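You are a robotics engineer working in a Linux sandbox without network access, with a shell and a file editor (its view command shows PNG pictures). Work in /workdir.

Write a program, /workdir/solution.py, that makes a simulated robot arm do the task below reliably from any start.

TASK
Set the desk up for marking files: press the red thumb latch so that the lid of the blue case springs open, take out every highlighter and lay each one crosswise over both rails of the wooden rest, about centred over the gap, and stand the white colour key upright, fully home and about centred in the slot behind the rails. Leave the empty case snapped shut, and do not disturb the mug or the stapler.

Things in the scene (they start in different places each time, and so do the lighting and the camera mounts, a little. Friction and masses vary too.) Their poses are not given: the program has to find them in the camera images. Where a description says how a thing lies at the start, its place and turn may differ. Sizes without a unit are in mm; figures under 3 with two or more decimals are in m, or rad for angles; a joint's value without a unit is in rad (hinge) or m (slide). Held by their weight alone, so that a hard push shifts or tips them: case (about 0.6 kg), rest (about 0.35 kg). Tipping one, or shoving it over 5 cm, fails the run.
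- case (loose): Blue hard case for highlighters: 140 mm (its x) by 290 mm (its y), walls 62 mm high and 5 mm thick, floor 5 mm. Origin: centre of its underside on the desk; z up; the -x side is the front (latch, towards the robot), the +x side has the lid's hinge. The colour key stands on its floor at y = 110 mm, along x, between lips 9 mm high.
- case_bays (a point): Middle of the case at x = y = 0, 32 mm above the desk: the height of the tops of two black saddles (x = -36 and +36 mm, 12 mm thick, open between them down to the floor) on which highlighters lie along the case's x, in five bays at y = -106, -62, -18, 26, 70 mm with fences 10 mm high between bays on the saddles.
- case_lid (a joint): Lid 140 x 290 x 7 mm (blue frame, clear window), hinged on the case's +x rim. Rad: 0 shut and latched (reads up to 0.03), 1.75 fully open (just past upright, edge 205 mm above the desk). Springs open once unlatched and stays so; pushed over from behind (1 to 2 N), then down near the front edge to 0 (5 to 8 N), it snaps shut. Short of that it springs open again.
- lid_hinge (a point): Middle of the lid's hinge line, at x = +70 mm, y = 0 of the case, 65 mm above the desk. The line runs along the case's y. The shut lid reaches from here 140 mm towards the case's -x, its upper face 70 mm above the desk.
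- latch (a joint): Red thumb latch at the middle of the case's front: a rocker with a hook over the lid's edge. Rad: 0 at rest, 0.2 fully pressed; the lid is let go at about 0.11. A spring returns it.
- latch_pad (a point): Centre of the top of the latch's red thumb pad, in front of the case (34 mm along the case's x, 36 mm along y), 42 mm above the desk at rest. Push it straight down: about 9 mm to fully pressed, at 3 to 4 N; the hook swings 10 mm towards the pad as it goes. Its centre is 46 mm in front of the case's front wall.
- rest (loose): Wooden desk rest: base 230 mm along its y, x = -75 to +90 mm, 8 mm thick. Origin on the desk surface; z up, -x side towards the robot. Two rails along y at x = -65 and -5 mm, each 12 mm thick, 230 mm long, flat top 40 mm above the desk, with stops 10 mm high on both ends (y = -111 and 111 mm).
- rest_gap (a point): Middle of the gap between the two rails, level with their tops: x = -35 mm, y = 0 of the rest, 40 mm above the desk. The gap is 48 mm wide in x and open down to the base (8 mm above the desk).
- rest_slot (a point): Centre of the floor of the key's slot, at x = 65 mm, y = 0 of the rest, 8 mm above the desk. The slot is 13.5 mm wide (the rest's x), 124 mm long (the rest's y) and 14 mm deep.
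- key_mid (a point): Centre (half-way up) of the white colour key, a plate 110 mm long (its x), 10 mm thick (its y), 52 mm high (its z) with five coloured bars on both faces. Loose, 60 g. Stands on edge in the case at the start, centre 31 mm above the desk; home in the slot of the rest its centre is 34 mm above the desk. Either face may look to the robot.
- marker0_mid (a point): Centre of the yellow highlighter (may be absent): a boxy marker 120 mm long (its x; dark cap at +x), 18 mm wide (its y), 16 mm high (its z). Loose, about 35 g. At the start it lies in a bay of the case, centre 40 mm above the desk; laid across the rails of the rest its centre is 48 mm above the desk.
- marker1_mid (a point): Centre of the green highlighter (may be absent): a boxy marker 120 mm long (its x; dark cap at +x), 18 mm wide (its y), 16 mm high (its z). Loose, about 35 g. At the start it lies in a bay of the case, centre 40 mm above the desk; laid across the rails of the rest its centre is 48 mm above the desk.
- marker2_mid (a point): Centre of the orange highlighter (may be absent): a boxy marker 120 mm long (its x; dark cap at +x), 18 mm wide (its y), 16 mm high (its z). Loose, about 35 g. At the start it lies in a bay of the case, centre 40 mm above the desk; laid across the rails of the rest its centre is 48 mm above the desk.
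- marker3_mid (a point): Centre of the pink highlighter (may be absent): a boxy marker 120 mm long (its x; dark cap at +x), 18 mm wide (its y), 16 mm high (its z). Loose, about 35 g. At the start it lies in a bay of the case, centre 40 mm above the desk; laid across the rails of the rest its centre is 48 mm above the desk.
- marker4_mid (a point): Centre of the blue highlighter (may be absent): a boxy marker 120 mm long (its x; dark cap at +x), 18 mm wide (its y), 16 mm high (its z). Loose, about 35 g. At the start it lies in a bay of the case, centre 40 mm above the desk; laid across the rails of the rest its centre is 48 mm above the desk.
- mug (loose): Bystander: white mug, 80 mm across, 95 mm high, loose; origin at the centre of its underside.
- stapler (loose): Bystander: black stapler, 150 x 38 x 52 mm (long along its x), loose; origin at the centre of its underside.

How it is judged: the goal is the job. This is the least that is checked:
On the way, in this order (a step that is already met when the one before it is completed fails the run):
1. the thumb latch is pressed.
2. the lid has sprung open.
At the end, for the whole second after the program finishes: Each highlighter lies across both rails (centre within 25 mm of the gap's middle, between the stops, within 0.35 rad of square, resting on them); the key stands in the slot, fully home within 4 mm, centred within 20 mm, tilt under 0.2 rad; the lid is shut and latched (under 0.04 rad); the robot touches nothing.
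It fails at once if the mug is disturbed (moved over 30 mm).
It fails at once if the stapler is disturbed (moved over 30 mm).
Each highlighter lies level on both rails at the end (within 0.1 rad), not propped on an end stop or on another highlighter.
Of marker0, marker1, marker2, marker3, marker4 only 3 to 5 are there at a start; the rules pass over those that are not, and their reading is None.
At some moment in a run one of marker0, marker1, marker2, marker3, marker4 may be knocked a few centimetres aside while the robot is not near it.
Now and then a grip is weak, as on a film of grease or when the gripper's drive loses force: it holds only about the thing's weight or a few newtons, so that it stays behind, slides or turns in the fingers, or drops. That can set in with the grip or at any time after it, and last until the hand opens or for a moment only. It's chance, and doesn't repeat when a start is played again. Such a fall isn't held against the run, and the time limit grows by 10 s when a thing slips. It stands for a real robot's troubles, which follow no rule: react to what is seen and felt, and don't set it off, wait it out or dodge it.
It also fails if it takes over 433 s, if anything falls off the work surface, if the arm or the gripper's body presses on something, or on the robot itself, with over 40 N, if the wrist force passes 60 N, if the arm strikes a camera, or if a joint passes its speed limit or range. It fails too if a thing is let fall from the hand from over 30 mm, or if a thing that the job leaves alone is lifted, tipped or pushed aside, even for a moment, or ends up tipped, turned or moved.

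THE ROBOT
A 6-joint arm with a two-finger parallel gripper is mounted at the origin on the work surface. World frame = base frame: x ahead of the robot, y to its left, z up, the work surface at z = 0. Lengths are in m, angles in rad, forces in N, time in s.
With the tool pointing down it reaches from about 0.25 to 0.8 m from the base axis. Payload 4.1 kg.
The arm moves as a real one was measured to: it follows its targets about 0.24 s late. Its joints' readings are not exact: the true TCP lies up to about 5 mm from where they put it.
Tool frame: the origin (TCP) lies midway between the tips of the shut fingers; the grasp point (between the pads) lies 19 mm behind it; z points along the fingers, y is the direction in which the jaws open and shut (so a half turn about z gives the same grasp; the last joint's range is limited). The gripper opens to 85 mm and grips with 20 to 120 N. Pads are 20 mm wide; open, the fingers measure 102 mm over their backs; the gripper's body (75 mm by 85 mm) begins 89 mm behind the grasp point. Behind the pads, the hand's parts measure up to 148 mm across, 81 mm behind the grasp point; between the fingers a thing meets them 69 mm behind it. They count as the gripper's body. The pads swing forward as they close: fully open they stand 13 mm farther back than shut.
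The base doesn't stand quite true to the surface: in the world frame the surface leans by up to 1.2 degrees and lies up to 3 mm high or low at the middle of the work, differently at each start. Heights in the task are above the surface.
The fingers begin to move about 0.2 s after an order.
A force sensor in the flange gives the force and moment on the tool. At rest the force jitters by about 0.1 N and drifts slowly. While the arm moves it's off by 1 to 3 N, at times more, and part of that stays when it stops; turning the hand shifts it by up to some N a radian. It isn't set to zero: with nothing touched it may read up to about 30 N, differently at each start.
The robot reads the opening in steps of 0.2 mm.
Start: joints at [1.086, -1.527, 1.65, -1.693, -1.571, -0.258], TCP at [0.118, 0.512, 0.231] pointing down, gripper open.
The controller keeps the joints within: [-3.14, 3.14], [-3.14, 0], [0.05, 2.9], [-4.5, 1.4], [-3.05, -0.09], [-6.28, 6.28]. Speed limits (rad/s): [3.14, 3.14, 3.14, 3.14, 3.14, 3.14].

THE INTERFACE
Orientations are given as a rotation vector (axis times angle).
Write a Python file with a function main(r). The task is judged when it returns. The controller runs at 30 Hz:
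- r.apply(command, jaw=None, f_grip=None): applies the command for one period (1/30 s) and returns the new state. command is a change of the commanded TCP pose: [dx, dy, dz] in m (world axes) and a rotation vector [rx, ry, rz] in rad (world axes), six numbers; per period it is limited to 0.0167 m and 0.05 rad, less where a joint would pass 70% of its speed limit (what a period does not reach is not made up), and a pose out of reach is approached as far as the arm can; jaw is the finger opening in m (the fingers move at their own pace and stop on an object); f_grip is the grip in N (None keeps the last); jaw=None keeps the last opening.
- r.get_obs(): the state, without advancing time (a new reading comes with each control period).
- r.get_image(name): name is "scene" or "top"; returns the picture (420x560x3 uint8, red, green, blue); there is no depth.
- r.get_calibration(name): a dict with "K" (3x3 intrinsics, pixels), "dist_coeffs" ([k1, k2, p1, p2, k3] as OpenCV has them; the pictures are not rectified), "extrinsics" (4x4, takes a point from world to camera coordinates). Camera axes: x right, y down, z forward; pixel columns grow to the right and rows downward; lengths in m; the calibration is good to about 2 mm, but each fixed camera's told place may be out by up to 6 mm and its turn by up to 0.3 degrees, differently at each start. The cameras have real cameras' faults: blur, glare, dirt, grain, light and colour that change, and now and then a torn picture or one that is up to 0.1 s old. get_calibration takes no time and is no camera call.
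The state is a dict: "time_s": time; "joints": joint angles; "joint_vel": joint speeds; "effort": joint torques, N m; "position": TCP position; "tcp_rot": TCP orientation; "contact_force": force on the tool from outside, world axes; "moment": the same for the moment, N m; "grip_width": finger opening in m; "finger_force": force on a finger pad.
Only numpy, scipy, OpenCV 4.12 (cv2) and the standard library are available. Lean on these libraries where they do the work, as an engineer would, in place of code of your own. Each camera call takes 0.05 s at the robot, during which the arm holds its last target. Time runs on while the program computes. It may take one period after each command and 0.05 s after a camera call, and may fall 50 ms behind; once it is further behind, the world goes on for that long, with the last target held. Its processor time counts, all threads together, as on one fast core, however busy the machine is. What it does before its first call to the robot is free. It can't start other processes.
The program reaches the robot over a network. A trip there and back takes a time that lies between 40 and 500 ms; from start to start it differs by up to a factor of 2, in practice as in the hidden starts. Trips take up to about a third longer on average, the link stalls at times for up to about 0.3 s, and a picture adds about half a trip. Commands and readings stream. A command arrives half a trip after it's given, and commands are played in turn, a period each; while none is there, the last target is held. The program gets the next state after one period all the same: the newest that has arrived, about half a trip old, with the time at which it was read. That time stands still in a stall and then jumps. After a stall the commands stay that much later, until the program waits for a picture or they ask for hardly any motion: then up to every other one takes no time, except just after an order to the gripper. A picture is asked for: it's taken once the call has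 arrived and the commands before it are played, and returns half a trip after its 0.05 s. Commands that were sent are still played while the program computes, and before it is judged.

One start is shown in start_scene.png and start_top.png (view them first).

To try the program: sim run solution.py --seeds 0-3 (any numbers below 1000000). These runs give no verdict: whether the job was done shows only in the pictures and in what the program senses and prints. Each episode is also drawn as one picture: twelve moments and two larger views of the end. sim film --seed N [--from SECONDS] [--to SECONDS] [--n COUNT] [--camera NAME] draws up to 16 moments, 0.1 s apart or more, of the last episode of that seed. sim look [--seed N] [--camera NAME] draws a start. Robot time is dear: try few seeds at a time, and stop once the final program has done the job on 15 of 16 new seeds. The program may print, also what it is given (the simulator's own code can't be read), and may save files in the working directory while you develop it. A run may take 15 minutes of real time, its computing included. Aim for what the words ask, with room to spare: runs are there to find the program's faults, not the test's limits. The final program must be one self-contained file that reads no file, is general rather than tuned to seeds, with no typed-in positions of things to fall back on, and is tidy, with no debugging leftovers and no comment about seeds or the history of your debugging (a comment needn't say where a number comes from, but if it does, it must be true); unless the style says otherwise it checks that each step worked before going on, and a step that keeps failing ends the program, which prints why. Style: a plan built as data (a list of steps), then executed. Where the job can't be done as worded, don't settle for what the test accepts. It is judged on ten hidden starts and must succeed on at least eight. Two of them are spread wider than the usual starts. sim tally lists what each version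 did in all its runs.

View /workdir/start_scene.png

View /workdir/start_top.png

```bash
cd /workdir; ls -la; sim --help; sim run --help; sim look --help; sim film --help; nproc; python3 -c "import cv2,scipy,matplotlib"
```

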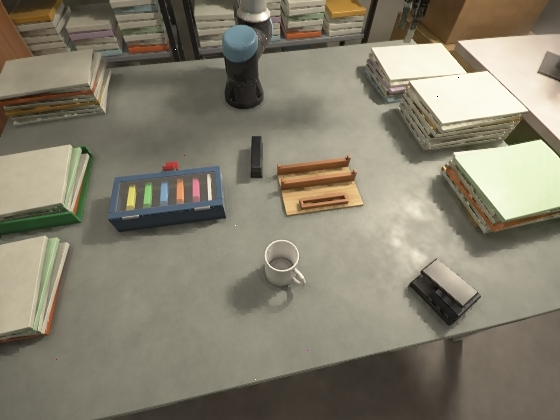

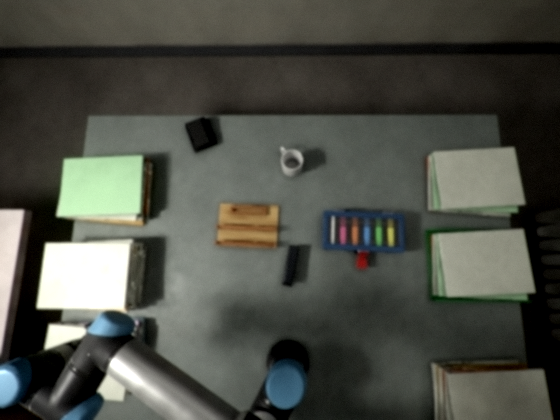

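```text
total 560
drwxr-xr-x  3 agent agent   4096 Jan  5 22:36 .
drwxr-xr-x 23 root  root    4096 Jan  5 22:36 ..
drwxr-xr-x  2 agent agent   4096 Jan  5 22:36 pics
-rw-r--r--  1 agent agent 268893 Jan  1  1970 start_scene.png
-rw-r--r--  1 agent agent 289234 Jan  1  1970 start_top.png
usage: sim [-h] {run,look,film,tally} ...

positional arguments:
  {run,look,film,tally}

options:
  -h, --help            show this help message and exit
usage: sim run [-h] [--seeds SEEDS] [--film] program

positional arguments:
  program

options:
  -h, --help     show this help message and exit
  --seeds SEEDS
  --film
usage: sim look [-h] [--seed SEED] [--camera CAMERA]

options:
  -h, --help       show this help message and exit
  --seed SEED
  --camera CAMERA
usage: sim film [-h] [--seed SEED] [--from START] [--to STOP] [--n N]
                [--camera CAMERA]

options:
  -h, --help       show this help message and exit
  --seed SEED
  --from START
  --to STOP
  --n N
  --camera CAMERA
4
Traceback (most recent call last):
  File "<string>", line 1, in <module>
    import cv2,scipy,matplotlib
ModuleNotFoundError: No module named 'matplotlib'
```

```bash
cd /workdir; for s in 0 1 2; do sim look --seed $s; done; ls pics; cat > probe.py <<'E'
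import numpy as np, pickle, time, os
def main(r):
    o=r.get_obs()
    d=dict(obs=o,cal={n:r.get_calibration(n) for n in('scene','top')},img={n:[r.get_image(n) for i in range(5)] for n in('scene','top')})
    print(o, d['cal'], r.get_obs()['time_s'])
    os.makedirs('data',exist_ok=True)
    pickle.dump(d,open('data/p%d.pkl'%len(os.listdir('data')),'wb'))
E
time sim run probe.py --seeds 0; sim tally
```

```text
picture: /workdir/pics/look_1.png
picture: /workdir/pics/look_2.png
picture: /workdir/pics/look_3.png
look_1.png
look_2.png
look_3.png
seed 0: ran (4.48 s)
  peaks (forces smoothed over 0.04 s; joint_speed as a share of its limit): {'wrist_N': 0.02, 'joint_speed': 0.0}
  printed:
    {'time_s': 0.0, 'joints': array([ 1.08588 , -1.527108,  1.64964 , -1.693188, -1.5708  , -0.258144]), 'joint_vel': array([ 1.51296728e-03, -6.90971778e-04, -2.72554943e-03, -7.57984717e-04,
           -1.99455027e-03,  8.73472852e-05]), 'effort': array([ 1.16131917e-02, -2.52813407e+01, -2.29216910e+01, -2.50978974e+00,
           -1.57272500e-02,  2.45609185e-03]), 'position': array([0.11804945, 0.51152392, 0.231142  ]), 'tcp_rot': array([ 2.45847143e+00,  1.95579828e+00, -1.99490653e-04]), 'contact_force': array([ 2.50345327,  4.04150465, -6.72039272]), 'moment': array([ 0.10696702, -0.1422843 , -0.04509667]), 'finger_force': 0.0, 'grip_width': 0.085511} {'scene': {'K': array([[296.975  ,   0.     , 276.90125],
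           [  0.     , 296.17   , 203.38375],
           [  0.     ,   0.     ,   1.     ]]), 'dist_coeffs': array([ 0.057, -0.05 ,  0.   ,  0.   ,  0.   ]), 'extrinsics': array([[ 0.22824789,  0.97348504,  0.0151584 , -0.12847302],
           [ 0.80553137, -0.18007827, -0.56452727, -0.39725716],
           [-0.54682915,  0.14106272, -0.82527522,  1.19347347],
           [ 0.        ,  0.        ,  0.        ,  1.        ]])}, 'top': {'K': array([[307.76666667,   0.        , 283.56      ],
           [  0.        , 307.76666667, 205.74333333],
           [  0.        ,   0.        ,   1.        ]]), 'dist_coeffs': array([0., 0., 0., 0., 0.]), 'extrinsics': array([[-0.00729265, -0.99992952, -0.00936833, -0.00567385],
           [-0.9817726 ,  0.00893892, -0.18984904,  0.55603174],
           [ 0.1899194 ,  0.00781307, -0.9817686 ,  1.10668075],
           [ 0.        ,  0.        ,  0.        ,  1.        ]])}} 3.0833
1 run
version 1, probe.py: 1 runs, on seeds 0; peak wrist force 0 N, highest fall 0 mm, largest shift of a thing to be left alone 0 mm
The program as it stands hasn't run.

real	0m4.943s
user	0m0.022s
sys	0m0.005s
```

View /workdir/pics/look_1.png

```bash
cd /workdir; sed -i 's/^    print.*$//' probe.py; sed -i "s#'data/p%d.pkl'%len(os.listdir('data'))#'data/p%d.pkl'%len(os.listdir('data'))#" probe.py; for s in $(seq 1 23); do sim run probe.py --seeds $s | head -1; done; ls data pics
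```

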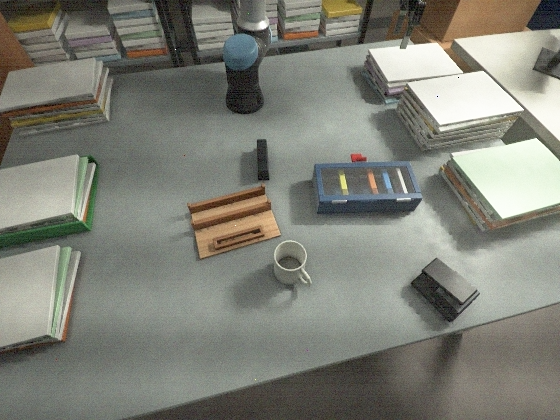

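```text
seed 1: ran (4.64 s)
seed 2: ran (6.11 s)
seed 3: ran (5.62 s)
seed 4: ran (6.48 s)
seed 5: ran (4.76 s)
seed 6: ran (4.75 s)
seed 7: ran (5.8 s)
seed 8: ran (6.09 s)
seed 9: ran (5.5 s)
seed 10: ran (5.38 s)
seed 11: ran (4.9 s)
seed 12: ran (5.13 s)
seed 13: ran (5.83 s)
seed 14: ran (6.35 s)
seed 15: ran (5.03 s)
seed 16: ran (6.7 s)
seed 17: ran (6.04 s)
seed 18: ran (6.89 s)
seed 19: ran (6.52 s)
seed 20: ran (6.12 s)
seed 21: ran (4.66 s)
seed 22: ran (5.23 s)
seed 23: ran (6.09 s)
data:
p0.pkl
p1.pkl
p10.pkl
p11.pkl
p12.pkl
p13.pkl
p14.pkl
p15.pkl
p16.pkl
p17.pkl
p18.pkl
p19.pkl
p2.pkl
p20.pkl
p21.pkl
p22.pkl
p23.pkl
p3.pkl
p4.pkl
p5.pkl
p6.pkl
p7.pkl
p8.pkl
p9.pkl

pics:
look_1.png
look_2.png
look_3.png
```

```bash
cd /workdir; cat > util.py <<'E'
import numpy as np, cv2, pickle
def load(i): return pickle.load(open(f'data/p{i}.pkl','rb'))
def proj(cal,P):
    E=cal['extrinsics']; P=np.asarray(P,float)
    p,_=cv2.projectPoints(P.reshape(-1,3),cv2.Rodrigues(E[:3,:3])[0],E[:3,3],cal['K'],cal['dist_coeffs'])
    return p.reshape(P.shape[:-1]+(2,))
def rect(img,cal,z,xr=(.2,.85),yr=(-.5,.5),s=.002):
    X,Y=np.meshgrid(np.arange(xr[1],xr[0],-s),np.arange(yr[1],yr[0],-s),indexing='ij')
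    p=proj(cal,np.stack([X,Y,X*0+z],-1)).astype(np.float32)
    return cv2.remap(img,p[...,0],p[...,1],cv2.INTER_CUBIC)
def mosaic(ims,n):
    ims=list(ims)
    while len(ims)%n: ims.append(ims[0]*0)
    return np.vstack([np.hstack(ims[i:i+n]) for i in range(0,len(ims),n)])
def save(n,im): cv2.imwrite(n,np.clip(im,0,255).astype(np.uint8)[...,::-1])
E
python3 -c "
from util import *
for c in ('top','scene'):
  save(f'm_{c}.png',mosaic([rect(load(i)['img'][c][0],load(i)['cal'][c],.03) for i in range(24)],4))
for i in range(24):
  d=load(i)
  print([ (-d['cal'][c]['extrinsics'][:3,:3].T@d['cal'][c]['extrinsics'][:3,3]).round(3) for c in('scene','top')], d['obs']['position'].round(4))
"
```

View /workdir/m_top.png

View /workdir/m_scene.png

```text
[array([ 1.002, -0.115,  0.763]), array([ 0.336, -0.019,  1.192])] [0.118  0.5115 0.2311]
[array([ 1.017, -0.129,  0.717]), array([0.337, 0.006, 1.215])] [0.118  0.5115 0.2311]
[array([ 1.018, -0.109,  0.746]), array([0.324, 0.004, 1.217])] [0.118  0.5115 0.2311]
[array([ 1.005, -0.12 ,  0.755]), array([ 0.318, -0.002,  1.21 ])] [0.118  0.5116 0.2312]
[array([ 1.026, -0.088,  0.746]), array([ 0.334, -0.004,  1.218])] [0.118  0.5115 0.2311]
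[array([ 1.008, -0.132,  0.746]), array([ 0.329, -0.005,  1.2  ])] [0.118  0.5116 0.2312]
[array([ 1.014, -0.116,  0.75 ]), array([ 0.373, -0.015,  1.208])] [0.1181 0.5115 0.2312]
[array([ 0.987, -0.134,  0.727]), array([ 0.305, -0.024,  1.193])] [0.1181 0.5116 0.2312]
[array([ 1.039, -0.107,  0.719]), array([0.357, 0.015, 1.209])] [0.118  0.5116 0.2312]
[array([ 1.019, -0.094,  0.728]), array([0.344, 0.013, 1.217])] [0.118  0.5115 0.2311]
[array([ 1.015, -0.107,  0.74 ]), array([ 0.371, -0.013,  1.224])] [0.118  0.5115 0.2311]
[array([ 0.991, -0.085,  0.748]), array([0.315, 0.004, 1.217])] [0.118  0.5116 0.2312]
[array([ 0.998, -0.093,  0.766]), array([0.32 , 0.025, 1.201])] [0.118  0.5116 0.2312]
[array([ 1.035, -0.111,  0.744]), array([ 0.367, -0.005,  1.219])] [0.118  0.5115 0.2312]
[array([ 1.014, -0.111,  0.746]), array([0.338, 0.013, 1.206])] [0.118  0.5116 0.2312]
[array([ 1.001, -0.142,  0.73 ]), array([ 0.321, -0.01 ,  1.212])] [0.1181 0.5115 0.2312]
[array([ 1.028, -0.103,  0.736]), array([ 0.331, -0.007,  1.216])] [0.118  0.5115 0.2311]
[array([ 1.011, -0.133,  0.748]), array([ 0.35 , -0.003,  1.201])] [0.118  0.5115 0.2312]
[array([ 1.001, -0.106,  0.738]), array([ 0.318, -0.017,  1.21 ])] [0.118  0.5116 0.2312]
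[array([ 1.021, -0.121,  0.741]), array([ 0.337, -0.016,  1.209])] [0.1181 0.5115 0.2312]
[array([ 1.005, -0.112,  0.77 ]), array([0.336, 0.037, 1.215])] [0.1181 0.5115 0.2312]
[array([ 1.016, -0.119,  0.757]), array([0.371, 0.032, 1.205])] [0.118  0.5115 0.2312]
[array([ 1.02 , -0.086,  0.75 ]), array([ 3.320e-01, -1.000e-03,  1.188e+00])] [0.118  0.5115 0.2311]
[array([ 1.002, -0.095,  0.746]), array([0.332, 0.02 , 1.224])] [0.118  0.5116 0.2312]
```

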